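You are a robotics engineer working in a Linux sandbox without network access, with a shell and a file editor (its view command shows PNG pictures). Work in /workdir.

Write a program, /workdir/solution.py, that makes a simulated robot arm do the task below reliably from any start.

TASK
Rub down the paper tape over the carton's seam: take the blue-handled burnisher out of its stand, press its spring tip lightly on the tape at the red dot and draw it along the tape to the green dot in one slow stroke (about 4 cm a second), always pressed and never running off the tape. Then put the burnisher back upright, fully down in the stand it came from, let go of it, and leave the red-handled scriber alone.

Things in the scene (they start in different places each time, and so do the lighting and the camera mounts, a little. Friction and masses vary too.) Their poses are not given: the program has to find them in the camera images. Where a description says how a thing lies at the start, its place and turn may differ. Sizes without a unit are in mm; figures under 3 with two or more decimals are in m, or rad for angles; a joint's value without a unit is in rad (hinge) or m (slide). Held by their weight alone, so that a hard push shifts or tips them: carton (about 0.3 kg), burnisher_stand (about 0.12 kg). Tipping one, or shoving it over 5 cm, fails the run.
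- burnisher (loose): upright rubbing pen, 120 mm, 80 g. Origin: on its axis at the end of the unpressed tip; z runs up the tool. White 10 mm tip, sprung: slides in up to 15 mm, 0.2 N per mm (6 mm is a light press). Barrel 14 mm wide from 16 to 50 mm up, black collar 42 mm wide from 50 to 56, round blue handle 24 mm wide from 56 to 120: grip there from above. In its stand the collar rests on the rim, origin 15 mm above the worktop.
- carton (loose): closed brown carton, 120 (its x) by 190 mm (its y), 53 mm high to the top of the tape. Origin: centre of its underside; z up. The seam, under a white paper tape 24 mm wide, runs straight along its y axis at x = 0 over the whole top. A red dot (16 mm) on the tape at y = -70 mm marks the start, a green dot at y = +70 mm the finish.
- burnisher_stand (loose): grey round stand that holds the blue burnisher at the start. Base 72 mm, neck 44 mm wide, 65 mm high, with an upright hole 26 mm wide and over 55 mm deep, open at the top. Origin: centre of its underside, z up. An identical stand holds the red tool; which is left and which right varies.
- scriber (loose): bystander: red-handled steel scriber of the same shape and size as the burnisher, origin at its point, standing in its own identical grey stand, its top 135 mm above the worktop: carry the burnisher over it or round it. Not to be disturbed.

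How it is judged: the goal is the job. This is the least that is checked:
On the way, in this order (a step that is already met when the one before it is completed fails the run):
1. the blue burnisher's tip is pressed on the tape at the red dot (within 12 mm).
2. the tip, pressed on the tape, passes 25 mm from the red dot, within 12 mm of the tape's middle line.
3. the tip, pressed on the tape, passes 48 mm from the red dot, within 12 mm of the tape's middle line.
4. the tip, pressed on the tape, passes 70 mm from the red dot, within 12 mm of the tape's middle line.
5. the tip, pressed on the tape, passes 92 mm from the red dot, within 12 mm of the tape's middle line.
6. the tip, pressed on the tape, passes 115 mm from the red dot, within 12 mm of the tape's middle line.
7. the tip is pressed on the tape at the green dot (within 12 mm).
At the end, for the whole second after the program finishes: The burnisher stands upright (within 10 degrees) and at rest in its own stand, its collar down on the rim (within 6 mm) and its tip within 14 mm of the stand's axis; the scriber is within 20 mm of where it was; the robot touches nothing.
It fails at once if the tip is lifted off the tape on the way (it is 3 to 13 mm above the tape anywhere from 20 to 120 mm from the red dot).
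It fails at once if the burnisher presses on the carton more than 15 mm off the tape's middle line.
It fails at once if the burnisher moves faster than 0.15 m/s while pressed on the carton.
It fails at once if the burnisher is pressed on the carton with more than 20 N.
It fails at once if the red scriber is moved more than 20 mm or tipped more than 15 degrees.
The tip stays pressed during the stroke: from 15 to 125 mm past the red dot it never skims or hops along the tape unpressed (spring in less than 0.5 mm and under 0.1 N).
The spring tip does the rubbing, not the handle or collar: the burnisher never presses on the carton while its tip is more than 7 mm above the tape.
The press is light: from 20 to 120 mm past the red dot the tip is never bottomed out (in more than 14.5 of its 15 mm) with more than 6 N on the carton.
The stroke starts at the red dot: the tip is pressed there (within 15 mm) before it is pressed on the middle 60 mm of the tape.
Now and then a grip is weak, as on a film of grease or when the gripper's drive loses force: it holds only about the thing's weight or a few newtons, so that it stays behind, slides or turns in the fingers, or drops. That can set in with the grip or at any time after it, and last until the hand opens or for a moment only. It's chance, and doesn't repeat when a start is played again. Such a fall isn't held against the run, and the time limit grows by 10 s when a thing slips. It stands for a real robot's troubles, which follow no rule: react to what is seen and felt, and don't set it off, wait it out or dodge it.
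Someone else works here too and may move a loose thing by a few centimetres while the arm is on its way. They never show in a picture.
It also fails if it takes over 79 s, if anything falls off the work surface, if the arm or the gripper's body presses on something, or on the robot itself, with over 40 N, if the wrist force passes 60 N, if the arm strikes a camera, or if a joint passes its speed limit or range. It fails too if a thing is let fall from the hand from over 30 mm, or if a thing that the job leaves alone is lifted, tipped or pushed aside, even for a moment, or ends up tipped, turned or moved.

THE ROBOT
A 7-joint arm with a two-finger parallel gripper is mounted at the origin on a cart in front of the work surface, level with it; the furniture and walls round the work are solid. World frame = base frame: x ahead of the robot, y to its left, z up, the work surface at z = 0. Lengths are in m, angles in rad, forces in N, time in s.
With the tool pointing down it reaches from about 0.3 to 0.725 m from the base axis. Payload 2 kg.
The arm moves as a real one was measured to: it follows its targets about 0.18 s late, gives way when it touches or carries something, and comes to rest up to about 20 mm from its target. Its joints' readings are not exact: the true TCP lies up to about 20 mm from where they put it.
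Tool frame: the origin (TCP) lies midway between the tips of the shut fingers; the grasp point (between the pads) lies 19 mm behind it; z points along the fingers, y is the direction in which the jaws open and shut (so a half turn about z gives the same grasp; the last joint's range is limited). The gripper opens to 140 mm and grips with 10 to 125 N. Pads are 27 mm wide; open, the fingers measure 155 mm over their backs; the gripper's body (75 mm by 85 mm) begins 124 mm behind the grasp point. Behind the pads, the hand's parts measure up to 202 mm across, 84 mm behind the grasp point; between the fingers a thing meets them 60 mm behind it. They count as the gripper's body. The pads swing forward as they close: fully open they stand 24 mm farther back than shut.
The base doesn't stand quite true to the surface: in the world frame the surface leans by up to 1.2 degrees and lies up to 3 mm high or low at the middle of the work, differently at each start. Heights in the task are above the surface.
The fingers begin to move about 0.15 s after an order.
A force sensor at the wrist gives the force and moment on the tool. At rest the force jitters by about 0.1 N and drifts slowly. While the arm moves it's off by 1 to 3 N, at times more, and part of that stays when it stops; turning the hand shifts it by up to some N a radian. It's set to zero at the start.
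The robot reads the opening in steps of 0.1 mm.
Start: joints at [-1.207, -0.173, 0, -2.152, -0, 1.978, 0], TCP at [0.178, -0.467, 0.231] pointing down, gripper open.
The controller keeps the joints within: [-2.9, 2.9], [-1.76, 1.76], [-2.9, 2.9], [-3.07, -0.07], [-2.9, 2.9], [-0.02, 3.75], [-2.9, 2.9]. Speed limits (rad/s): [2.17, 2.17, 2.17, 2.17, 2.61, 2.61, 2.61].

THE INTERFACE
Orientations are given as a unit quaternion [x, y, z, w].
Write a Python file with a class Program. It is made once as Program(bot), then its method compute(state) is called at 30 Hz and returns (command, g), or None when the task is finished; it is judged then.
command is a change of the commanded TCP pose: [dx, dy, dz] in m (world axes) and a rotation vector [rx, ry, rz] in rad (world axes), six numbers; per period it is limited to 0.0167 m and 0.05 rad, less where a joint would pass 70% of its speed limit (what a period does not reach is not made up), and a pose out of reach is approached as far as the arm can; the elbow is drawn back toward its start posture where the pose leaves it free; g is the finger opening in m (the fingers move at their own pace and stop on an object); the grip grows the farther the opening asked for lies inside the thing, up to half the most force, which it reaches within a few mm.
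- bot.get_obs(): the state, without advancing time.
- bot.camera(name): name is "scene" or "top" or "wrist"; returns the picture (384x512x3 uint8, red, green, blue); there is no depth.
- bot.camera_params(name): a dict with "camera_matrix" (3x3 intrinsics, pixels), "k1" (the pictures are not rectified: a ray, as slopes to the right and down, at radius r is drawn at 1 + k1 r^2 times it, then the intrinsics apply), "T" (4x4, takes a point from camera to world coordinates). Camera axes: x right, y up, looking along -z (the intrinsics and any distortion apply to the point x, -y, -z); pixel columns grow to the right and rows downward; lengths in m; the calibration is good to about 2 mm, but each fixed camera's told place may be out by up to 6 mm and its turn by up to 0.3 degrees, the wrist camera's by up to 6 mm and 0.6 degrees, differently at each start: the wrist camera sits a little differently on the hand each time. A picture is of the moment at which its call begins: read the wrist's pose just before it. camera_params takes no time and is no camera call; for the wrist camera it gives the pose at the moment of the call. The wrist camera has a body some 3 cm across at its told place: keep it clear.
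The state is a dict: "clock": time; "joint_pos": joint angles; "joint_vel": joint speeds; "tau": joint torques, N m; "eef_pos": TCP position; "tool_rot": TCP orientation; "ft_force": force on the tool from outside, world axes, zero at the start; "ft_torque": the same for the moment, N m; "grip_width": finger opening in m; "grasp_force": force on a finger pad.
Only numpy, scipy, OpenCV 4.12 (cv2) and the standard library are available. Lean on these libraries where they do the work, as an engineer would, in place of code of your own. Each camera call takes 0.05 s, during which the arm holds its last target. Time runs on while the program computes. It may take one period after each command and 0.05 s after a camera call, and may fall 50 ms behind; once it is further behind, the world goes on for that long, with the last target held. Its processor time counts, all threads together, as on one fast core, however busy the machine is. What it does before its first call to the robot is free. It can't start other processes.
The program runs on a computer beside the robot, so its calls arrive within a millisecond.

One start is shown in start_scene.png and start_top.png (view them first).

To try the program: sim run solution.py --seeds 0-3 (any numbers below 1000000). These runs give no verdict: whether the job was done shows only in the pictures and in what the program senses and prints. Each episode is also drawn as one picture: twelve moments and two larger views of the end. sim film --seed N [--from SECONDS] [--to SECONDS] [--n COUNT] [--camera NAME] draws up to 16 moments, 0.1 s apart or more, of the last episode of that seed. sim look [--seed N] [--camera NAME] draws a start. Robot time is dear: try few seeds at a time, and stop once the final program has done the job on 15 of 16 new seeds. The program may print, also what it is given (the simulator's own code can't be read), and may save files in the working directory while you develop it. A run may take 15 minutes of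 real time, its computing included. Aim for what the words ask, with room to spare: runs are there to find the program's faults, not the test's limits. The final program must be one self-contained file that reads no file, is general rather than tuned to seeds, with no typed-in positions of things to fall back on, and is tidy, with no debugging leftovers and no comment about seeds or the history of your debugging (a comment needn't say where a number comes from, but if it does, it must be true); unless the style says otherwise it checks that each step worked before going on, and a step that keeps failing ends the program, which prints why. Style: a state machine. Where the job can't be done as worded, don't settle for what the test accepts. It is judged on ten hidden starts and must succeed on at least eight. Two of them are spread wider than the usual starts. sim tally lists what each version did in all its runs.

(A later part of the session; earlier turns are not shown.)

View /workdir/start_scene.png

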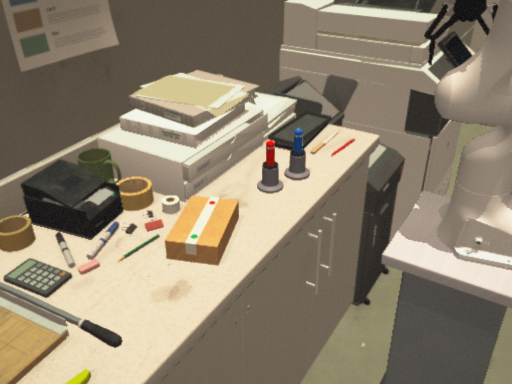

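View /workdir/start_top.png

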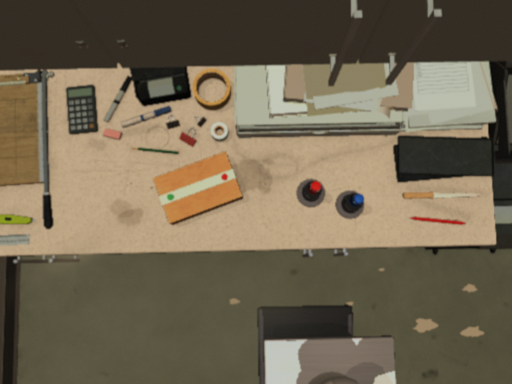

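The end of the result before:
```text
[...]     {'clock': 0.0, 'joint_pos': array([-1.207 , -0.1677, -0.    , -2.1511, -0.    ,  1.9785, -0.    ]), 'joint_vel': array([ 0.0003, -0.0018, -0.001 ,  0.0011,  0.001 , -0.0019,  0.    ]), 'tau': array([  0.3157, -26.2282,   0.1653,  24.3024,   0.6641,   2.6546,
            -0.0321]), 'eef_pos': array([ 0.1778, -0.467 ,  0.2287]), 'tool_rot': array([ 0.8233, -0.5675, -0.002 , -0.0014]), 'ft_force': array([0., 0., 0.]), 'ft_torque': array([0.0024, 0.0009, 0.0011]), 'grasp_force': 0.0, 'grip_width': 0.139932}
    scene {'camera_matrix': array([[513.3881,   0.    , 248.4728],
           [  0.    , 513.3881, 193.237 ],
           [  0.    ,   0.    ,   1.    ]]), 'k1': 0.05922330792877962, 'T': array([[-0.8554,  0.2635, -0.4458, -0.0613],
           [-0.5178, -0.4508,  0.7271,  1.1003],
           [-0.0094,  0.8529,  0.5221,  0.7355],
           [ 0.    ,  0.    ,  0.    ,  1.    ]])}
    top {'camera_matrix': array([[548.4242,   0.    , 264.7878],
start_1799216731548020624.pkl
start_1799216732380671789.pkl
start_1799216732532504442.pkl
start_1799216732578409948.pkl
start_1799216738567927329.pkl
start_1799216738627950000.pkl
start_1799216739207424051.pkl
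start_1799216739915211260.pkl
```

```bash
cd /workdir; cat > m.py <<'E'
import pickle,glob,cv2,numpy as np
D=[pickle.load(open(f,'rb')) for f in sorted(glob.glob('d/start*'))]
def mont(ims,n): 
    return np.vstack([np.hstack(ims[i:i+n]) for i in range(0,len(ims),n)])
cv2.imwrite('pics/a.png',mont([cv2.resize(d['top'][1][110:290,100:450,::-1],None,fx=2,fy=2,interpolation=cv2.INTER_CUBIC) for d in D],2))
cv2.imwrite('pics/b.png',mont([cv2.resize(d['scene'][1][100:290,100:400,::-1],None,fx=2,fy=2,interpolation=cv2.INTER_CUBIC) for d in D],2))
E
python3 m.py
```

View /workdir/pics/a.png

View /workdir/pics/b.png

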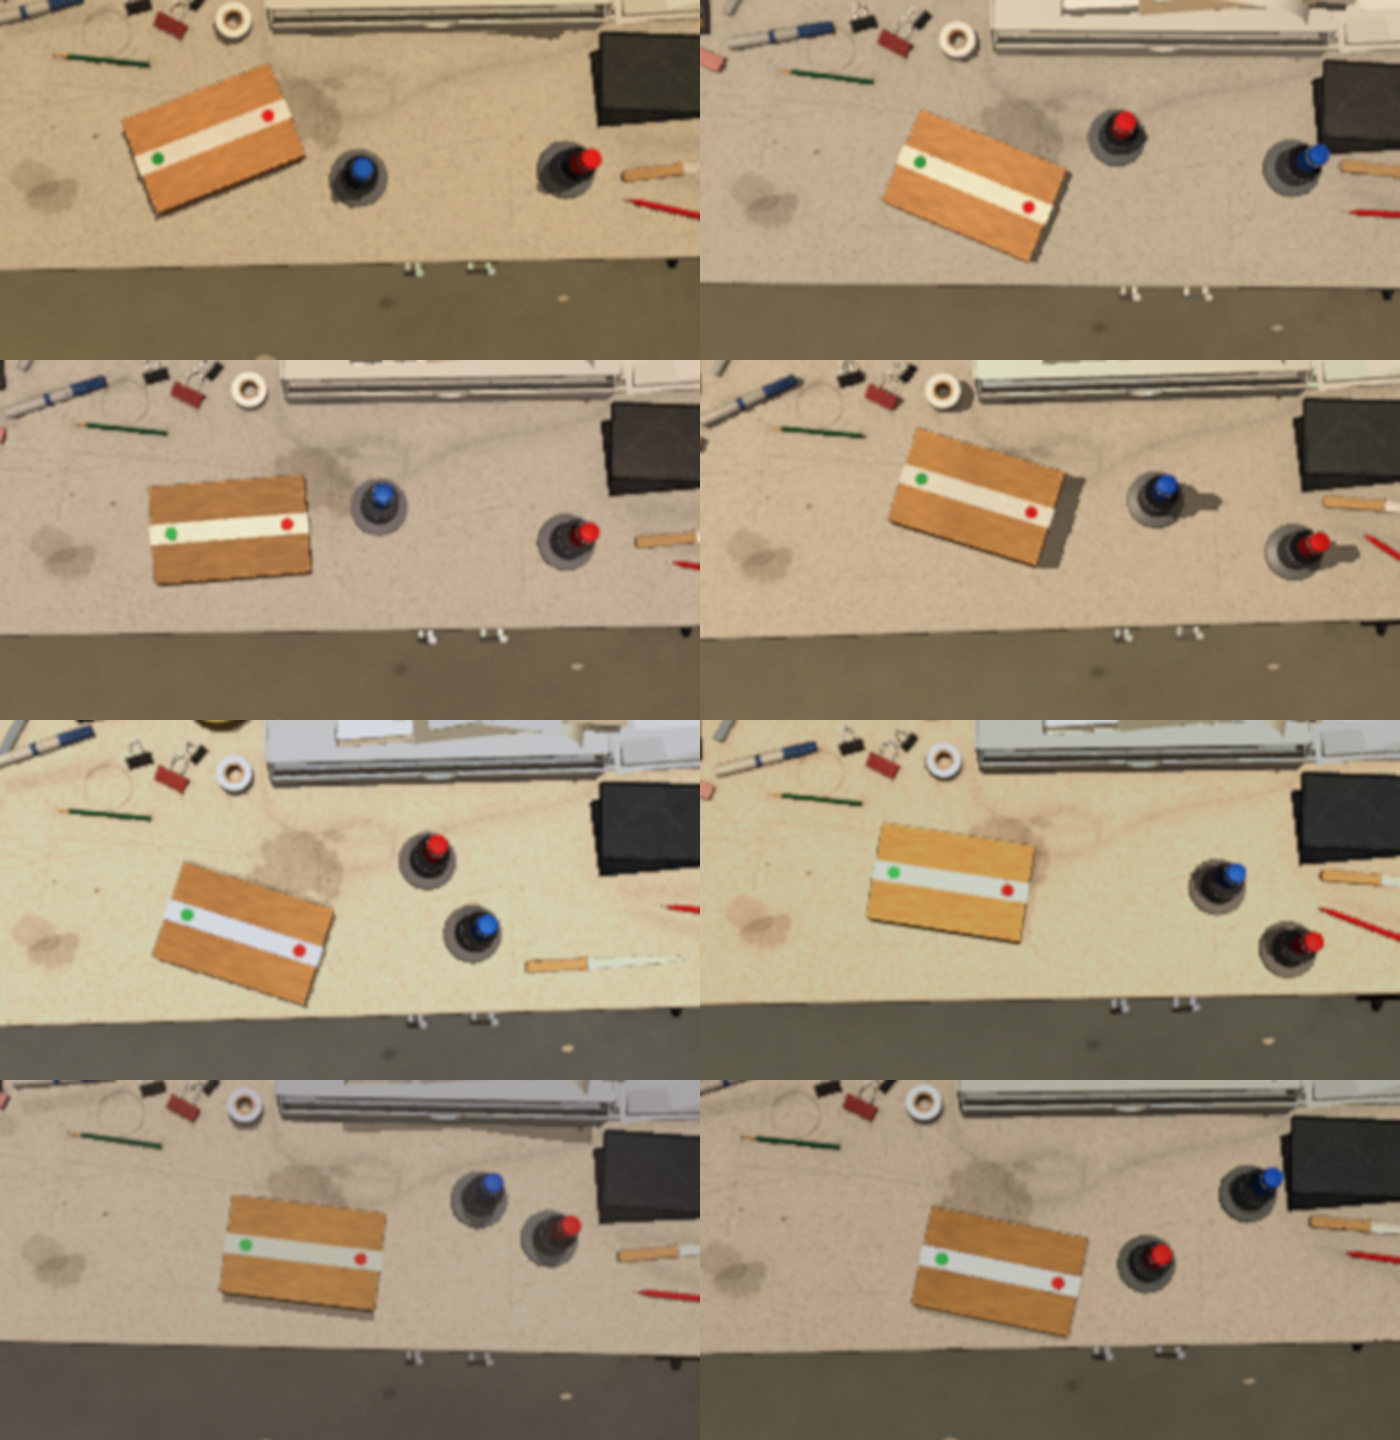

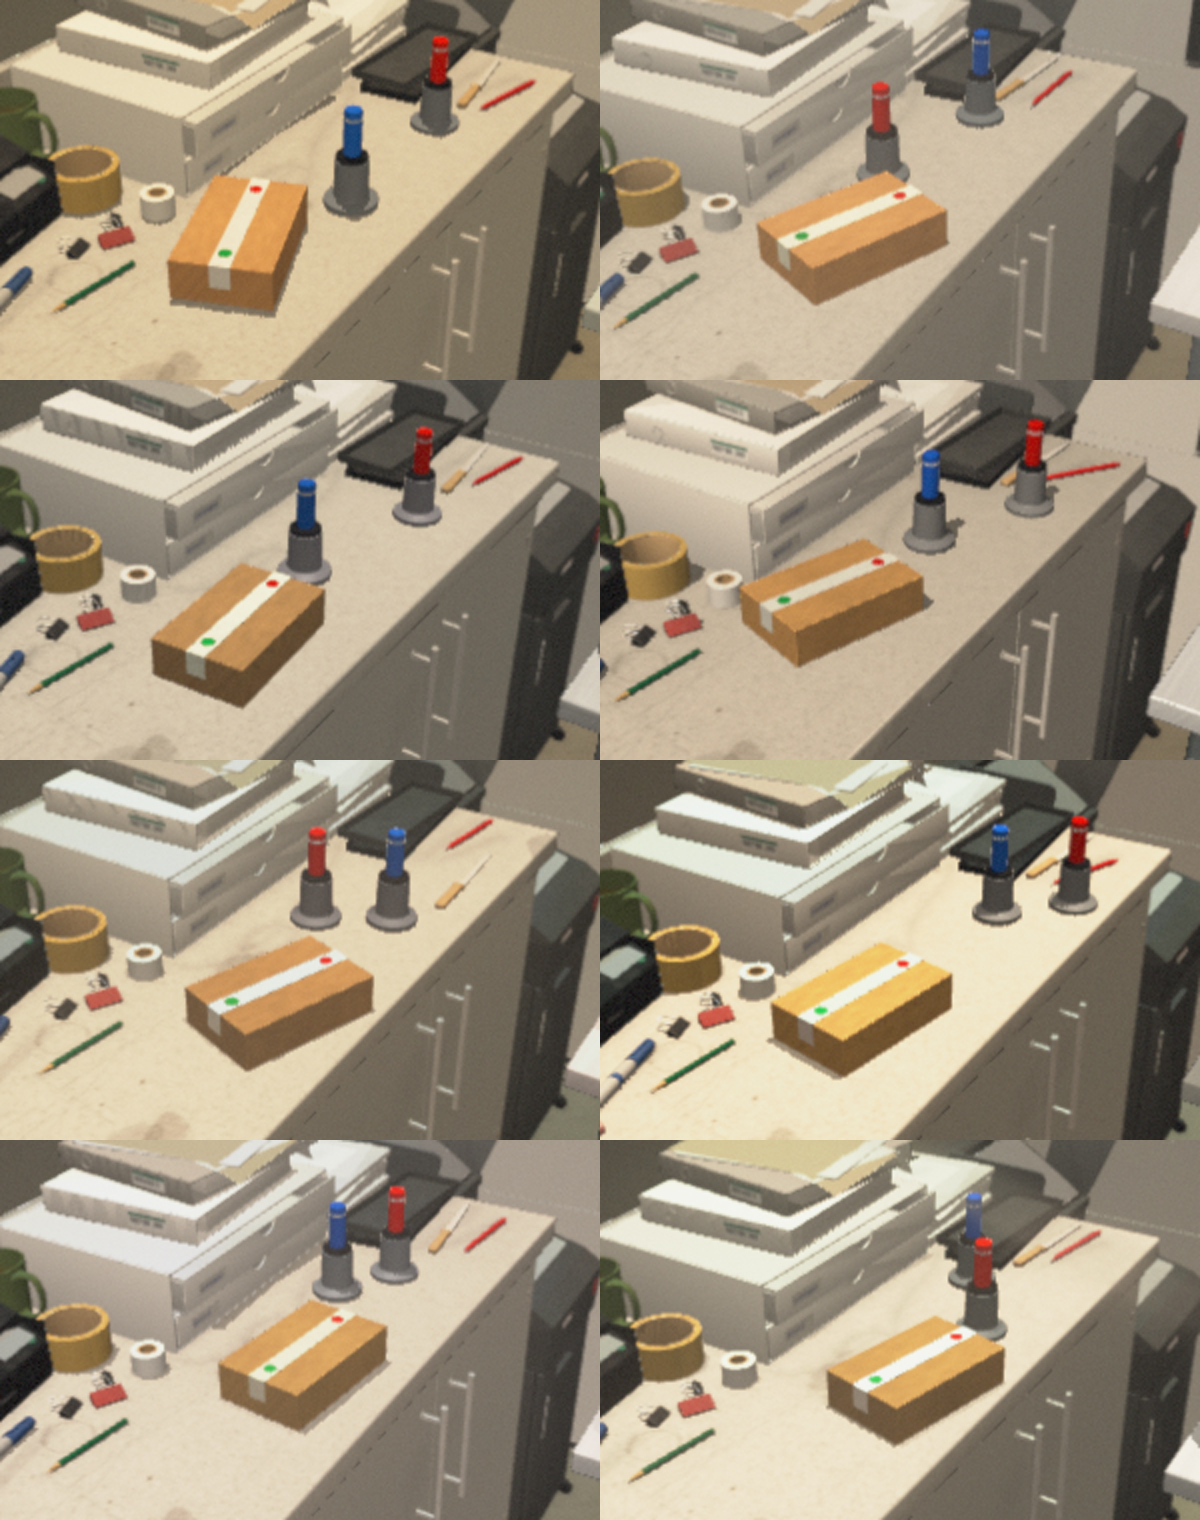

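```bash
cd /workdir; cat > base.py <<'E'
import numpy as np, cv2
from scipy.spatial.transform import Rotation as Rot
class View:
    def __init__(s,p,img):
        s.img=img; s.K=np.array(p['camera_matrix']); s.k1=p['k1']; T=np.array(p['T'])
        s.R=T[:3,:3]@np.diag([1,-1,-1.]); s.c=T[:3,3]; s.dist=np.array([s.k1,0,0,0.])
    def project(s,P):
        q=(np.asarray(P)-s.c)@s.R; xy=q[...,:2]/q[...,2:]
        xy=xy*(1+s.k1*(xy**2).sum(-1,keepdims=True))
        return xy*np.diag(s.K)[:2]+s.K[:2,2]
    def at(s,px,z):
        xy=cv2.undistortPoints(np.array(px,float).reshape(-1,1,2),s.K,s.dist).reshape(-1,2)
        d=np.c_[xy,np.ones(len(xy))]@s.R.T
        return (s.c+d*((z-s.c[2])/d[:,2:])).reshape(np.shape(px)[:-1]+(3,))
def score(img,c):
    f=img.astype(np.float32); i='rgb'.index(c); o=np.maximum(f[...,(i+1)%3],f[...,(i+2)%3])
    return (f[...,i]-o)/(f[...,i]+15)
def blobs(m,a=6):
    n,l,st,c=cv2.connectedComponentsWithStats(m.astype(np.uint8))
    return [(c[i],st[i]) for i in range(1,n) if st[i,4]>=a]
def coarse(v):
    R=[v.at(c,.053) for c,s in blobs(score(v.img,'r')>.5)]; G=[v.at(c,.053) for c,s in blobs(score(v.img,'g')>.22) if max(s[2:4])<11]
    r,g=min(((r,g) for r in R for g in G),key=lambda p:abs(np.linalg.norm(p[0]-p[1])-.14))
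    b=max(blobs((score(v.img,'b')>.35)&(v.img[...,2]>110)),key=lambda x:x[1][4])
    return r,g,v.at(b[0],.13)
E
cat > m2.py <<'E'
from base import *
import pickle,glob
np.set_printoptions(precision=3,suppress=True)
for f in sorted(glob.glob('d/start*')):
    d=pickle.load(open(f,'rb')); v=View(*d['top']); r,g,b=coarse(v); print(r,g,np.linalg.norm(r-g).round(4),b)
    for c,p in zip('rgb',(r,g,b)):
        u=v.project(p).round().astype(int); print('   ',v.img[u[1],u[0]],end='')
    print()
print(v.at([[330,135],[250,250],[0,150],[500,150],[300,60]],0))
E
python3 m2.py
cat > probe2.py <<'E'
import sys; sys.path.insert(0,'/workdir')
import pickle,time
exec(open('/workdir/base.py').read())
class Program:
    def __init__(s,bot): s.bot=bot; s.gen=s.run(); s.log=[]; s.pics=[]; s.g=.14; s.tag=''
    def compute(s,st):
        s.st=st
        try: c=next(s.gen)
        except StopIteration:
            pickle.dump((s.log,s.pics),open(f'/workdir/d/p2_{time.time_ns()}.pkl','wb')); return None
        s.log.append((st,s.cp.copy(),s.ref.copy(),s.tag,s.cR.as_quat())); return c,s.g
    def snap(s,tag,cams=('wrist',)):
        for c in cams:
            st=s.bot.get_obs(); s.pics.append((tag,c,st,s.bot.camera_params(c),s.bot.camera(c)))
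    def step(s,p,R,ki):
        s.hist.append((s.st['clock'],*p)); h=np.array(s.hist[-30:]); pd=np.array([np.interp(s.st['clock']-.18,h[:,0],h[:,i]) for i in (1,2,3)])
        s.I+=ki/30*(pd-s.st['eef_pos']); s.ref=p
        d=p+s.I-s.cp; r=(R*s.cR.inv()).as_rotvec(); s.cp=s.cp+d; s.cR=R; return np.r_[d,r]
    def move(s,p,R,T,hold,ki=0,tag=''):
        s.tag=tag; p0=s.ref.copy(); R0=s.cR; rv=(R*R0.inv()).as_rotvec(); n=int(T*30); p=np.array(p)
        for i in range(1,n+1):
            u=i/n; u=u*u*(3-2*u); yield s.step(p0+(p-p0)*u,Rot.from_rotvec(rv*u)*R0,ki)
        for i in range(int(hold*30)): yield s.step(p,R,ki)
    def run(s):
        s.cp=s.st['eef_pos'].copy(); s.ref=s.cp.copy(); s.cR=Rot.from_quat(s.st['tool_rot']); s.I=np.zeros(3); s.hist=[]
        v=View(s.bot.camera_params('top'),s.bot.camera('top')); r,g,b=coarse(v); print(r,g,b)
        D=Rot.from_quat([1,0,0,0]); s.snap('open')
        s.g=0
        yield from s.move([b[0],b[1],.24],D,2.5,1,0,'go'); s.snap('shut',('wrist','top','scene'))
        s.g=.07
        yield from s.move([b[0],b[1],.24],D,.1,1.5,2,'int'); s.snap('hi')
        yield from s.move([b[0],b[1],.17],D,1,1,2,'dn'); s.snap('mid')
        w=View(*s.pics[-1][3:]); bb=max(blobs((score(w.img,'b')>.35)),key=lambda x:x[1][4]); b2=w.at(bb[0],.125); print(b2-b); b=b2
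        yield from s.move([b[0],b[1],.17],D,.5,1,2,'al'); s.snap('al')
        yield from s.move([b[0],b[1],.09],D,1.5,1,2,'dn'); s.snap('low',('wrist','scene'))
        s.g=0.0
        yield from s.move([b[0],b[1],.09],D,.1,1.2,0,'close'); s.snap('grip',('wrist','scene'))
        yield from s.move([b[0],b[1],.25],D,1.5,.5,2,'up'); s.snap('lift',('wrist','scene'))
        yield from s.move([b[0]+.05,b[1],.21],D,1,.7,2,'off'); s.snap('off',('wrist','scene'))
        u=(g-r); R=Rot.from_euler('z',np.arctan2(u[1],u[0])-np.pi/2)*D
        yield from s.move([b[0]+.05,b[1],.25],D,.6,0,2,'off')
        yield from s.move([r[0],r[1],.25],R,1.5,.5,2,'car'); s.snap('car',('wrist','scene'))
        yield from s.move([r[0],r[1],.17],R,1.5,1,2,'car2'); s.snap('car2',('wrist','scene'))
        for k in range(1,5):
            p=r+u*k/4; yield from s.move([p[0],p[1],.17],R,.9,0,2,'str'); s.snap('s%d'%k)
        yield from s.move([p[0],p[1],.17],R,.1,1,2,'end')
E
sim run probe2.py --seeds 0-1
```

```text
[0.543 0.226 0.053] [0.495 0.357 0.053] 0.1398 [0.473 0.118 0.13 ]
    [226  31  23]    [ 38 142  49]    [ 39  91 165]
[0.466 0.172 0.053] [0.519 0.302 0.053] 0.1411 [ 0.519 -0.155  0.13 ]
    [222  37  30]    [ 50 152  63]    [ 29  77 157]
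[0.496 0.209 0.053] [0.487 0.349 0.053] 0.1405 [0.521 0.096 0.13 ]
    [227  45  37]    [ 64 181  82]    [ 57 104 180]
[0.515 0.156 0.053] [0.561 0.288 0.053] 0.1404 [ 0.532 -0.002  0.13 ]
    [210  31  25]    [ 56 160  69]    [ 39  84 167]
[0.443 0.188 0.053] [0.49  0.319 0.053] 0.1388 [ 0.461 -0.024  0.13 ]
    [209  47  38]    [ 57 179  74]    [ 50 113 200]
[0.499 0.182 0.053] [0.524 0.32  0.053] 0.1397 [ 0.504 -0.082  0.13 ]
    [201  42  31]    [ 67 188  80]    [ 48 102 187]
[0.478 0.111 0.053] [0.492 0.25  0.053] 0.1403 [ 0.563 -0.038  0.13 ]
    [185  57  46]    [ 73 165  79]    [ 59  94 170]
[0.447 0.102 0.053] [0.477 0.239 0.053] 0.1403 [ 0.556 -0.138  0.13 ]
    [194  43  34]    [ 54 167  73]    [ 33  79 167]
[[ 0.639 -0.031  0.   ]
 [ 0.357  0.172  0.   ]
 [ 0.613  0.788  0.   ]
 [ 0.595 -0.456  0.   ]
 [ 0.834  0.039  0.   ]]
seed 0: stopped at 18.21 s: the arm or the gripper's body pressed on something with over 40 N (arm wrist2 on wall_cabinet_b_c9) (18.21 s)
  peaks (forces smoothed over 0.04 s; joint_speed as a share of its limit): {'wrist_N': 13.05, 'joint_speed': 0.4}
  printed:
    [0.4655308  0.17168365 0.053     ] [0.51948233 0.302019   0.053     ] [ 0.51878818 -0.155109    0.13      ]
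    [ 0.00861168 -0.01029152 -0.005     ]
seed 1: ran (28.4 s)
  peaks (forces smoothed over 0.04 s; joint_speed as a share of its limit): {'wrist_N': 1.87, 'joint_speed': 0.29}
  printed:
    [0.54339597 0.22627314 0.053     ] [0.49453907 0.3572678  0.053     ] [0.47329434 0.11751449 0.13      ]
    [ 0.02468185 -0.02355994 -0.005     ]
seed 0 drawn, picture: /workdir/pics/film_10_0.png
seed 1 drawn, picture: /workdir/pics/film_10_1.png
2 run
```

View /workdir/pics/film_10_0.png

```bash
cd /workdir; ls d; cat > m3.py <<'E'
import pickle,glob,cv2,numpy as np
log,pics=pickle.load(open(sorted(glob.glob('d/p2*'))[-1],'rb'))
ims=[]
for t,c,st,p,im in pics:
    if c=='wrist':
        im=im[...,::-1].copy(); cv2.putText(im,t,(5,20),0,.7,(0,255,255),2); ims.append(im)
while len(ims)%4: ims.append(im*0)
cv2.imwrite('pics/a.png',np.vstack([np.hstack(ims[i:i+4]) for i in range(0,len(ims),4)]))
np.set_printoptions(precision=1,suppress=True,linewidth=200)
from scipy.spatial.transform import Rotation as Rot
for st,cp,ref,tag,q in log[::8]:
    print('%5.2f'%st['clock'],tag,ref*1e3,'cmd-ref',(cp-ref)*1e3,'err',(st['eef_pos']-ref)*1e3,'rot',np.degrees((Rot.from_quat(st['tool_rot'])*Rot.from_quat(q).inv()).as_rotvec()),'F',st['ft_force'],'%.1f %.1f'%(st['grip_width']*1e3,st['grasp_force']))
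E
python3 m3.py
```

View /workdir/pics/a.png

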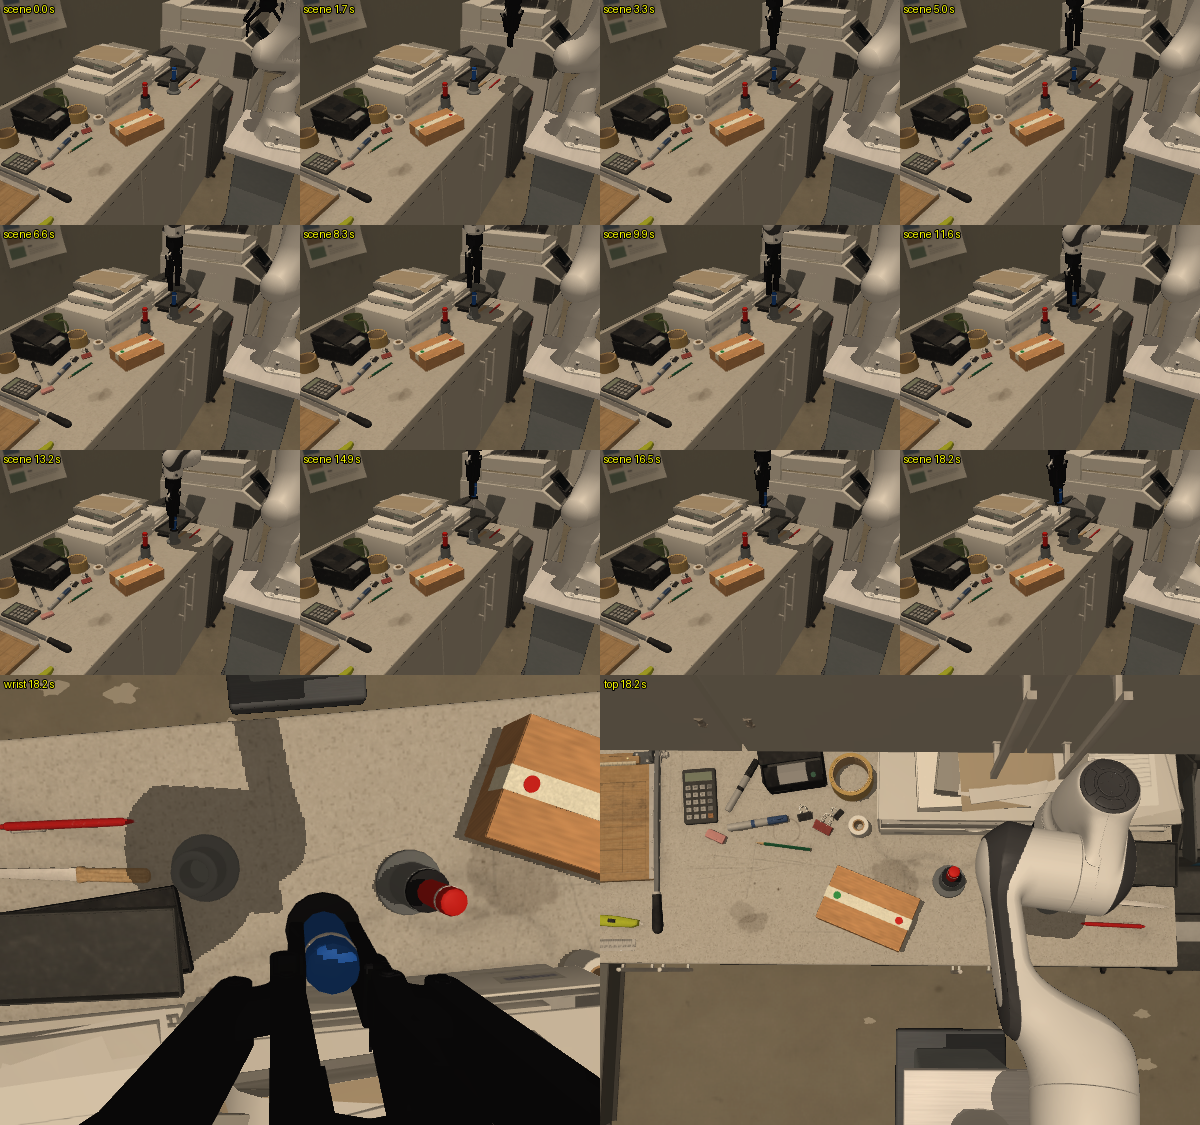

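```text
p2_1799216903519675433.pkl
start_1799216731548020624.pkl
start_1799216732380671789.pkl
start_1799216732532504442.pkl
start_1799216732578409948.pkl
start_1799216738567927329.pkl
start_1799216738627950000.pkl
start_1799216739207424051.pkl
start_1799216739915211260.pkl
 0.00 go [ 178.  -466.7  228.7] cmd-ref [0. 0. 0.] err [-0.2 -0.3 -0. ] rot [ 0.  0. -0.] F [0. 0. 0.] 139.9 0.0
 0.37 go [ 189.6 -443.8  229.1] cmd-ref [0. 0. 0.] err [-11.4 -23.   -0.6] rot [ 0.   0.  -2.7] F [-0.6 -0.5 -0.2] 113.6 0.0
 0.63 go [ 216.5 -390.6  230.1] cmd-ref [0. 0. 0.] err [-23.1 -57.4  -5.5] rot [ 0.4  0.5 -6.3] F [-0.9 -0.8 -1.3] 46.8 0.0
 0.90 go [ 254.4 -315.5  231.6] cmd-ref [0. 0. 0.] err [-24.6 -78.4  -4.9] rot [ 0.2  0.5 -8.3] F [-0.1 -0.1 -0. ] 0.0 0.0
 1.17 go [ 299.1 -227.1  233.3] cmd-ref [0. 0. 0.] err [-25.3 -84.9  -2.5] rot [ 0.   0.4 -9.6] F [-1.5 -1.1 -1.7] 0.0 0.0
 1.43 go [ 346.2 -134.   235.1] cmd-ref [0. 0. 0.] err [-26.5 -83.   -1.5] rot [-0.1  0.1 -9.3] F [ 2.9  1.7 -1.9] 0.0 0.0
 1.70 go [391.4 -44.5 236.9] cmd-ref [0. 0. 0.] err [-28.8 -76.5  -2.3] rot [-0.4 -0.4 -7.9] F [-0.8 -0.3 -0.4] 0.0 0.0
 1.97 go [430.4  32.7 238.4] cmd-ref [0. 0. 0.] err [-38.6 -65.6  -2.9] rot [-1.1 -0.3 -6.8] F [-0.1  2.3  0.4] 0.0 0.0
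 2.23 go [458.9  89.1 239.4] cmd-ref [0. 0. 0.] err [-35.4 -46.8   0.4] rot [-0.6 -0.5 -4.9] F [ 2.4  1.6 -0.6] 0.0 0.0
 2.50 go [472.7 116.3 240. ] cmd-ref [0. 0. 0.] err [-22.7 -22.4  -0.4] rot [ 0.  -0.1 -2. ] F [1.  1.7 0. ] 0.0 0.0
 2.77 go [473.3 117.5 240. ] cmd-ref [0. 0. 0.] err [-10.1  -0.8  -2.5] rot [0.3 0.4 0.5] F [0.2 1.3 0.1] 0.0 0.0
 3.03 go [473.3 117.5 240. ] cmd-ref [0. 0. 0.] err [-7.8 -1.  -2.5] rot [0.4 0.5 0.8] F [ 0.3  0.4 -0. ] 0.0 0.0
 3.30 go [473.3 117.5 240. ] cmd-ref [0. 0. 0.] err [-7.8 -1.1 -1.4] rot [0.4 0.4 0.8] F [ 0.   0.5 -0. ] 0.0 0.0
 3.57 go [473.3 117.5 240. ] cmd-ref [0. 0. 0.] err [-8.1 -0.9 -1.3] rot [0.4 0.5 0.8] F [ 0.1  0.7 -0.3] 0.0 0.0
 3.98 int [473.3 117.5 240. ] cmd-ref [4.4 0.4 0.8] err [-8.  -0.9 -1.5] rot [0.4 0.5 0.8] F [-0.1  0.9 -0.3] 18.2 0.0
 4.25 int [473.3 117.5 240. ] cmd-ref [7.7 0.9 1.3] err [-4.2 -0.8 -0.5] rot [0.4 0.4 0.8] F [ 0.1  0.2 -0.3] 70.0 0.0
 4.52 int [473.3 117.5 240. ] cmd-ref [8.8 1.1 1.5] err [-0.8 -0.1 -0.5] rot [0.4 0.5 0.8] F [ 0.3  0.4 -0.2] 70.0 0.0
 4.78 int [473.3 117.5 240. ] cmd-ref [8.8 1.  1.8] err [ 0.5  0.3 -0.5] rot [0.5 0.5 0.8] F [ 0.1  0.5 -0.2] 70.0 0.0
 5.05 int [473.3 117.5 240. ] cmd-ref [8.4 0.8 2. ] err [ 0.7  0.4 -0.1] rot [0.5 0.5 0.8] F [-0.1  0.4  0.1] 70.0 0.0
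 5.32 int [473.3 117.5 240. ] cmd-ref [8.1 0.7 1.9] err [0.7 0.3 0.3] rot [0.5 0.4 0.8] F [0.1 0.5 0.3] 70.0 0.0
 5.63 dn [473.3 117.5 227.7] cmd-ref [7.7 0.5 1.5] err [ 0.6  0.3 12.2] rot [0.5 0.5 0.8] F [0.1 0.7 0.4] 70.0 0.0
 5.90 dn [473.3 117.5 201.5] cmd-ref [ 6.7  0.1 -1.8] err [ 4.   1.3 27.6] rot [0.6 0.5 0.8] F [-0.3  1.   0.6] 70.0 0.0
 6.17 dn [473.3 117.5 177.3] cmd-ref [ 4.2 -0.6 -5.6] err [ 4.2  1.1 19.4] rot [0.6 0.7 0.8] F [ 0.5  0.3 -0.1] 70.0 0.0
 6.43 dn [473.3 117.5 170. ] cmd-ref [ 2.9 -0.9 -5.5] err [ 0.9  0.3 -0.6] rot [0.5 0.9 0.8] F [ 0.6  1.1 -0.4] 70.0 0.0
 6.70 dn [473.3 117.5 170. ] cmd-ref [ 3.1 -1.  -2.8] err [-0.7  0.  -5.5] rot [0.5 1.  0.8] F [0.2 0.4 0.1] 70.0 0.0
 6.97 dn [473.3 117.5 170. ] cmd-ref [ 3.5 -1.   0.1] err [-0.6  0.  -5.4] rot [0.5 1.  0.8] F [0.6 0.7 0.1] 70.0 0.0
 7.23 dn [473.3 117.5 170. ] cmd-ref [ 3.8 -1.   2.9] err [-0.5 -0.1 -5.2] rot [0.5 1.  0.8] F [ 0.5  0.5 -0.1] 70.0 0.0
 7.55 al [477.6 113.4 170. ] cmd-ref [ 3.7 -1.   5.2] err [-3.5  4.4 -2.9] rot [0.6 0.7 0.8] F [-0.1  0.4 -0. ] 70.0 0.0
 7.82 al [495.4  96.4 170. ] cmd-ref [ 4.1 -1.8  5.8] err [-15.4  14.3   1.1] rot [0.5 0.2 0.3] F [-0.9  1.1  1. ] 70.0 0.0
 8.08 al [498.  94. 170.] cmd-ref [ 6.7 -3.1  3.5] err [-3.6  0.8  5.4] rot [ 0.5 -0.4 -0.9] F [0.1 0.2 0.6] 70.0 0.0
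 8.35 al [498.  94. 170.] cmd-ref [ 7.  -2.5  1.9] err [ 0.3 -1.4  1. ] rot [ 0.4 -0.  -1. ] F [ 0.   0.4 -0.1] 70.0 0.0
 8.62 al [498.  94. 170.] cmd-ref [ 6.8 -1.7  1.9] err [ 0.4 -1.4 -0.4] rot [ 0.4  0.1 -1. ] F [0.  0.6 0. ] 70.0 0.0
 8.88 al [498.  94. 170.] cmd-ref [ 6.5 -1.1  2. ] err [ 0.6 -0.8 -0.1] rot [ 0.4  0.1 -1. ] F [-0.1  0.4  0.2] 70.0 0.0
 9.20 dn [498.   94.  164.8] cmd-ref [ 6.2 -1.1  2.1] err [0.4 0.2 5.1] rot [ 0.4  0.1 -0.9] F [0.2 0.4 0.1] 70.0 0.0
 9.47 dn [498.   94.  149.3] cmd-ref [ 6.2 -1.1  0.5] err [-0.3 -0.  16.9] rot [ 0.4  0.4 -0.9] F [-0.1  0.6  0.1] 70.0 0.0
 9.73 dn [498.   94.  128.7] cmd-ref [ 5.4 -1.3 -3.3] err [ 2.9  0.4 20.7] rot [ 0.4  0.5 -0.8] F [0.7 0.4 0.6] 70.0 0.0
10.00 dn [498.   94.  108.4] cmd-ref [ 3.9 -1.5 -5.2] err [ 2.3  0.2 14.6] rot [ 0.4  0.7 -0.8] F [ 0.8  0.8 -0.3] 70.0 0.0
10.27 dn [498.   94.   93.9] cmd-ref [ 3.2 -1.5 -4.9] err [ 0.6 -0.   7.6] rot [ 0.3  0.7 -0.8] F [ 0.7 -0.1  0.5] 70.0 0.0
10.53 dn [498.  94.  90.] cmd-ref [ 3.2 -1.4 -3.9] err [-0.3 -0.1 -0.9] rot [ 0.3  0.8 -0.7] F [ 0.3  0.5 -0.5] 70.0 0.0
10.80 dn [498.  94.  90.] cmd-ref [ 3.4 -1.4 -2.4] err [-0.4 -0.1 -3. ] rot [ 0.3  0.9 -0.7] F [ 0.3  0.5 -0. ] 70.0 0.0
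11.07 dn [498.  94.  90.] cmd-ref [ 3.6 -1.4 -0.8] err [-0.4 -0.  -3. ] rot [ 0.3  0.9 -0.7] F [ 0.4  0.5 -0.1] 70.0 0.0
11.33 dn [498.  94.  90.] cmd-ref [ 3.8 -1.3  0.8] err [-0.4 -0.  -3. ] rot [ 0.3  0.9 -0.7] F [ 0.4  0.5 -0.1] 70.0 0.0
11.70 close [498.  94.  90.] cmd-ref [ 3.9 -1.3  1.6] err [-0.4 -0.  -3. ] rot [ 0.3  0.8 -0.7] F [ 0.4  0.4 -0.1] 70.0 0.0
11.97 close [498.  94.  90.] cmd-ref [ 3.9 -1.3  1.6] err [-0.3  0.3 -2.9] rot [ 0.3  0.8 -0.7] F [ 0.5  0.4 -0.8] 22.2 60.8
12.23 close [498.  94.  90.] cmd-ref [ 3.9 -1.3  1.6] err [-0.2 -0.1 -2.9] rot [ 0.3  0.8 -0.7] F [ 0.4  0.4 -0.7] 22.2 60.8
12.50 close [498.  94.  90.] cmd-ref [ 3.9 -1.3  1.6] err [-0.2 -0.2 -2.9] rot [ 0.3  0.8 -0.7] F [ 0.3  0.4 -0.7] 22.2 60.8
12.77 close [498.  94.  90.] cmd-ref [ 3.9 -1.3  1.6] err [-0.2 -0.2 -2.9] rot [ 0.3  0.8 -0.7] F [ 0.2  0.3 -0.6] 22.2 60.8
13.13 up [498.   94.   95.5] cmd-ref [ 3.9 -1.3  2.6] err [-0.2 -0.2 -8.4] rot [ 0.3  0.8 -0.7] F [ 0.2  0.3 -0.5] 22.2 60.8
13.40 up [498.   94.  122.3] cmd-ref [ 3.6 -1.3  6.1] err [  3.1   0.5 -30.8] rot [ 0.4  0.3 -0.7] F [ 0.1  0.  -1.8] 22.2 60.8
13.67 up [498.  94. 162.] cmd-ref [ 0.5 -2.  13. ] err [  6.2   1.5 -39.7] rot [ 0.4 -0.1 -0.6] F [ 1.3  0.7 -1.9] 22.2 60.8
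13.93 up [498.   94.  203.7] cmd-ref [-2.4 -2.5 16.5] err [  4.4   0.6 -30. ] rot [ 0.4 -0.4 -0.6] F [ 0.1  0.6 -0.8] 22.2 60.8
14.20 up [498.   94.  236.6] cmd-ref [-3.6 -2.6 15.6] err [  0.9  -0.1 -17. ] rot [ 0.4 -0.6 -0.6] F [0.6 0.3 0.6] 22.2 60.9
14.47 up [498.  94. 250.] cmd-ref [-3.7 -2.6 13.2] err [ 0.1 -0.1 -1.5] rot [ 0.5 -0.8 -0.6] F [-0.1  1.5 -0.8] 22.2 60.9
14.73 up [498.  94. 250.] cmd-ref [-4.1 -2.6 10.2] err [0.9 0.1 5.8] rot [ 0.5 -0.8 -0.6] F [ 0.1  0.7 -1.1] 22.2 60.9
15.00 off [498.1  94.  249.9] cmd-ref [-4.5 -2.6  7.2] err [0.7 0.1 5.9] rot [ 0.5 -0.8 -0.6] F [ 0.3  0.5 -0.9] 22.2 60.9
15.37 off [508.8  94.  241.4] cmd-ref [-4.7 -2.6  3.9] err [-10.   -0.1  13.7] rot [ 0.5 -0.7 -0.6] F [ 0.4  0.2 -0.4] 22.2 60.9
15.63 off [527.9  94.  226. ] cmd-ref [ 0.  -2.1  0.3] err [-28.2  -1.7  16.2] rot [ 0.3  0.3 -0.8] F [-0.8  0.1 -0.8] 22.2 60.9
15.90 off [544.3  94.  213. ] cmd-ref [ 8.6 -1.3 -0.9] err [-24.8  -1.2   8.2] rot [ 0.4  0.4 -1. ] F [-0.   0.4 -2.1] 22.2 60.9
16.17 off [548.  94. 210.] cmd-ref [13.5 -1.   0.4] err [-5.3  0.1 -3.5] rot [ 0.4  0.7 -1. ] F [ 0.3  1.4 -1. ] 22.2 60.9
16.43 off [548.  94. 210.] cmd-ref [12.5 -1.5  3.3] err [ 5.6  1.3 -5.2] rot [ 0.4  0.6 -1. ] F [ 0.4  0.4 -0.9] 22.2 60.9
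16.70 off [548.  94. 210.] cmd-ref [ 8.5 -2.3  5.1] err [ 8.1  1.7 -2.5] rot [ 0.5  0.2 -1. ] F [-0.1  0.6 -0.7] 22.2 60.9
17.07 off [548.   94.  220.4] cmd-ref [ 4.2 -3.3  6.5] err [  8.2   1.7 -12.7] rot [ 0.5  0.2 -1. ] F [-0.2  0.5 -1.1] 22.2 60.9
17.33 off [548.  94. 245.] cmd-ref [-0.4 -4.2 10.1] err [  8.3   1.7 -25.6] rot [ 0.5 -0.3 -1. ] F [ 0.2 -0.2 -2.9] 22.2 60.9
17.60 car [547.9  96.9 250. ] cmd-ref [-3.5 -4.9 13. ] err [ 4.1 -1.9 -0.8] rot [ 0.6 -0.6 -1.4] F [-0.1  0.6  0.1] 22.2 60.9
17.87 car [547.2 117.2 250. ] cmd-ref [-4.9 -4.1  9.9] err [  2.5 -20.6   7.3] rot [ 0.7 -0.8 -3.7] F [ 1.1 -0.  -0.7] 22.2 60.9
18.13 car [546.1 149.1 250. ] cmd-ref [-5.1 -0.1  6.1] err [ -1.1 -29.7   6.7] rot [ 0.7 -0.7 -5.3] F [ 0.4  0.6 -0.7] 22.2 60.9
18.40 car [544.9 183.9 250. ] cmd-ref [-1.7  2.5  4. ] err [ -8.7 -26.6   1.7] rot [ 0.6 -0.2 -5.6] F [ 0.9 -0.1 -1.2] 22.2 60.9
18.67 car [543.9 212.5 250. ] cmd-ref [3.2 3.4 3.8] err [ -6.6 -18.7  -0.3] rot [ 0.7 -0.3 -4.8] F [ 0.5  0.2 -0.9] 22.2 60.9
18.93 car [543.4 226.1 250. ] cmd-ref [4.8 2.8 4.3] err [ 0.2 -4.7 -1.3] rot [ 0.9 -0.6 -2.8] F [ 0.4  0.4 -0.6] 22.2 60.9
19.20 car [543.4 226.3 250. ] cmd-ref [3.4 0.6 5.2] err [ 4.   5.5 -1.8] rot [ 1.  -0.7 -1.2] F [ 0.1  0.7 -0.8] 22.2 60.9
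19.47 car [543.4 226.3 250. ] cmd-ref [ 1.3 -2.3  6. ] err [ 3.9  5.  -1.4] rot [ 1.  -0.7 -1. ] F [ 0.2  0.3 -0.9] 22.2 60.9
19.83 car2 [543.4 226.3 243.3] cmd-ref [-1.  -3.8  6.6] err [4.5 2.1 5.1] rot [ 0.9 -0.6 -1. ] F [ 0.1  0.3 -1. ] 22.2 60.9
20.10 car2 [543.4 226.3 226.9] cmd-ref [-3.2 -4.6  4.8] err [ 2.8  0.7 18.9] rot [ 0.8 -0.3 -1. ] F [ 0.   1.  -0.9] 22.2 60.9
20.37 car2 [543.4 226.3 206. ] cmd-ref [-1.8 -3.8  0.4] err [-5.7 -2.7 22.3] rot [ 0.3  0.8 -1. ] F [ 0.   0.2 -0.3] 22.2 60.9
20.63 car2 [543.4 226.3 186.2] cmd-ref [ 1.2 -2.4 -2.5] err [-5.  -2.1 16.2] rot [ 0.3  0.9 -1. ] F [-0.2 -0.2 -0.9] 22.2 60.9
20.90 car2 [543.4 226.3 172.7] cmd-ref [ 3.1 -1.7 -2.7] err [-2.6 -0.8  6.7] rot [ 0.3  1.  -1. ] F [-0.3 -0.6 -1.7] 22.2 60.9
21.17 car2 [543.4 226.3 170. ] cmd-ref [ 4.  -1.5 -1.4] err [-1.1 -0.3 -2.3] rot [ 0.3  1.1 -1.1] F [ 0.3  0.4 -1.7] 22.2 60.9
21.43 car2 [543.4 226.3 170. ] cmd-ref [ 4.5 -1.4  0.3] err [-0.8 -0.3 -3.2] rot [ 0.2  1.1 -1.1] F [ 0.2  0.6 -0.9] 22.2 60.9
21.70 car2 [543.4 226.3 170. ] cmd-ref [ 4.9 -1.2  2.1] err [-0.7 -0.4 -3.3] rot [ 0.2  1.1 -1.1] F [ 0.3  0.5 -0.8] 22.2 60.9
21.97 car2 [543.4 226.3 170. ] cmd-ref [ 5.3 -0.9  3.8] err [-0.7 -0.5 -3.3] rot [ 0.2  1.1 -1. ] F [ 0.2  0.6 -0.9] 22.2 60.9
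22.33 str [542.3 229.2 170. ] cmd-ref [ 5.6 -0.7  5.5] err [ 0.6 -3.3 -3.1] rot [ 0.2  1.  -1. ] F [ 0.2  0.5 -0.7] 22.2 60.9
22.60 str [537.6 241.7 170. ] cmd-ref [5.4 0.  6.8] err [  4.7 -11.5  -1.9] rot [ 0.2  0.9 -0.6] F [ 0.3  0.8 -0.5] 22.2 60.9
22.87 str [532.7 254.9 170. ] cmd-ref [4.3 1.7 7.4] err [  5.4 -11.6  -0.5] rot [0.3 0.7 0.6] F [ 0.6  0.5 -0.8] 22.2 60.9
23.18 str [531.  259.5 170. ] cmd-ref [3.5 2.7 7.4] err [ 0.9 -1.   0.3] rot [0.3 0.6 0.9] F [ 0.5  0.9 -0.9] 22.2 60.9
23.45 str [527.4 269.2 170. ] cmd-ref [3.5 2.3 7.3] err [ 3.1 -7.8  0.3] rot [0.3 0.6 0.9] F [ 0.4  0.4 -0.8] 22.2 60.9
23.72 str [522.1 283.3 170. ] cmd-ref [3.  3.6 7. ] err [  4.3 -12.7   0.8] rot [0.3 0.6 0.8] F [-0.1 -0.2 -1.1] 22.2 60.9
23.98 str [519.  291.6 170. ] cmd-ref [3.3 4.5 6.2] err [ 0.  -4.8  2. ] rot [0.4 0.5 0.9] F [ 0.5  1.7 -0.6] 22.2 60.9
24.30 str [516.9 297.2 170. ] cmd-ref [4.8 3.8 5. ] err [-1.1 -3.5  2.4] rot [0.4 0.5 0.9] F [ 0.2  0.4 -0.6] 22.2 60.9
24.57 str [511.8 310.9 170. ] cmd-ref [5.6 4.4 3.9] err [  3.  -12.4   1.5] rot [0.4 0.5 0.8] F [ 0.1  0.  -1. ] 22.2 60.9
24.83 str [507.5 322.6 170. ] cmd-ref [5.8 5.7 3.5] err [ 2.4 -8.4  0.3] rot [0.5 0.5 0.8] F [ 0.2  0.8 -1.4] 22.2 60.9
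25.15 str [506.  326.5 170. ] cmd-ref [6.1 5.  3.5] err [ 0.1  1.2 -0.4] rot [0.6 0.5 0.9] F [ 0.4  1.  -0.8] 22.2 60.9
25.42 str [501.7 338.2 170. ] cmd-ref [6.  3.8 3.8] err [ 4.5 -8.5 -0.3] rot [0.6 0.4 0.8] F [ 0.2  0.4 -0.6] 22.2 60.9
25.68 str [496.6 351.8 170. ] cmd-ref [5.  4.5 3.8] err [  4.9 -10.3   0.1] rot [0.7 0.3 0.8] F [ 0.8  0.3 -1.3] 22.2 60.9
25.95 end [494.5 357.3 170. ] cmd-ref [4.6 4.5 3.7] err [ 1.1 -1.  -0.1] rot [0.7 0.2 0.8] F [ 0.4  1.1 -0.5] 22.2 60.9
26.27 end [494.5 357.3 170. ] cmd-ref [4.7 2.8 4. ] err [-0.2  3.4 -0.6] rot [0.8 0.2 0.9] F [ 0.1  0.4 -1.1] 22.2 60.9
26.53 end [494.5 357.3 170. ] cmd-ref [4.8 1.  4.3] err [-0.1  3.3 -0.6] rot [0.8 0.2 0.9] F [-0.1  0.3 -1.3] 22.2 60.9
26.80 end [494.5 357.3 170. ] cmd-ref [ 4.6 -0.3  4.6] err [ 1.   1.8 -0.6] rot [0.7 0.2 0.7] F [-0.1  0.2 -0.7] 22.2 60.9
27.07 end [494.5 357.3 170. ] cmd-ref [ 3.8 -0.9  4.9] err [ 1.8  0.6 -0.6] rot [0.7 0.2 0.6] F [ 0.1  0.5 -0.9] 22.2 60.9
```

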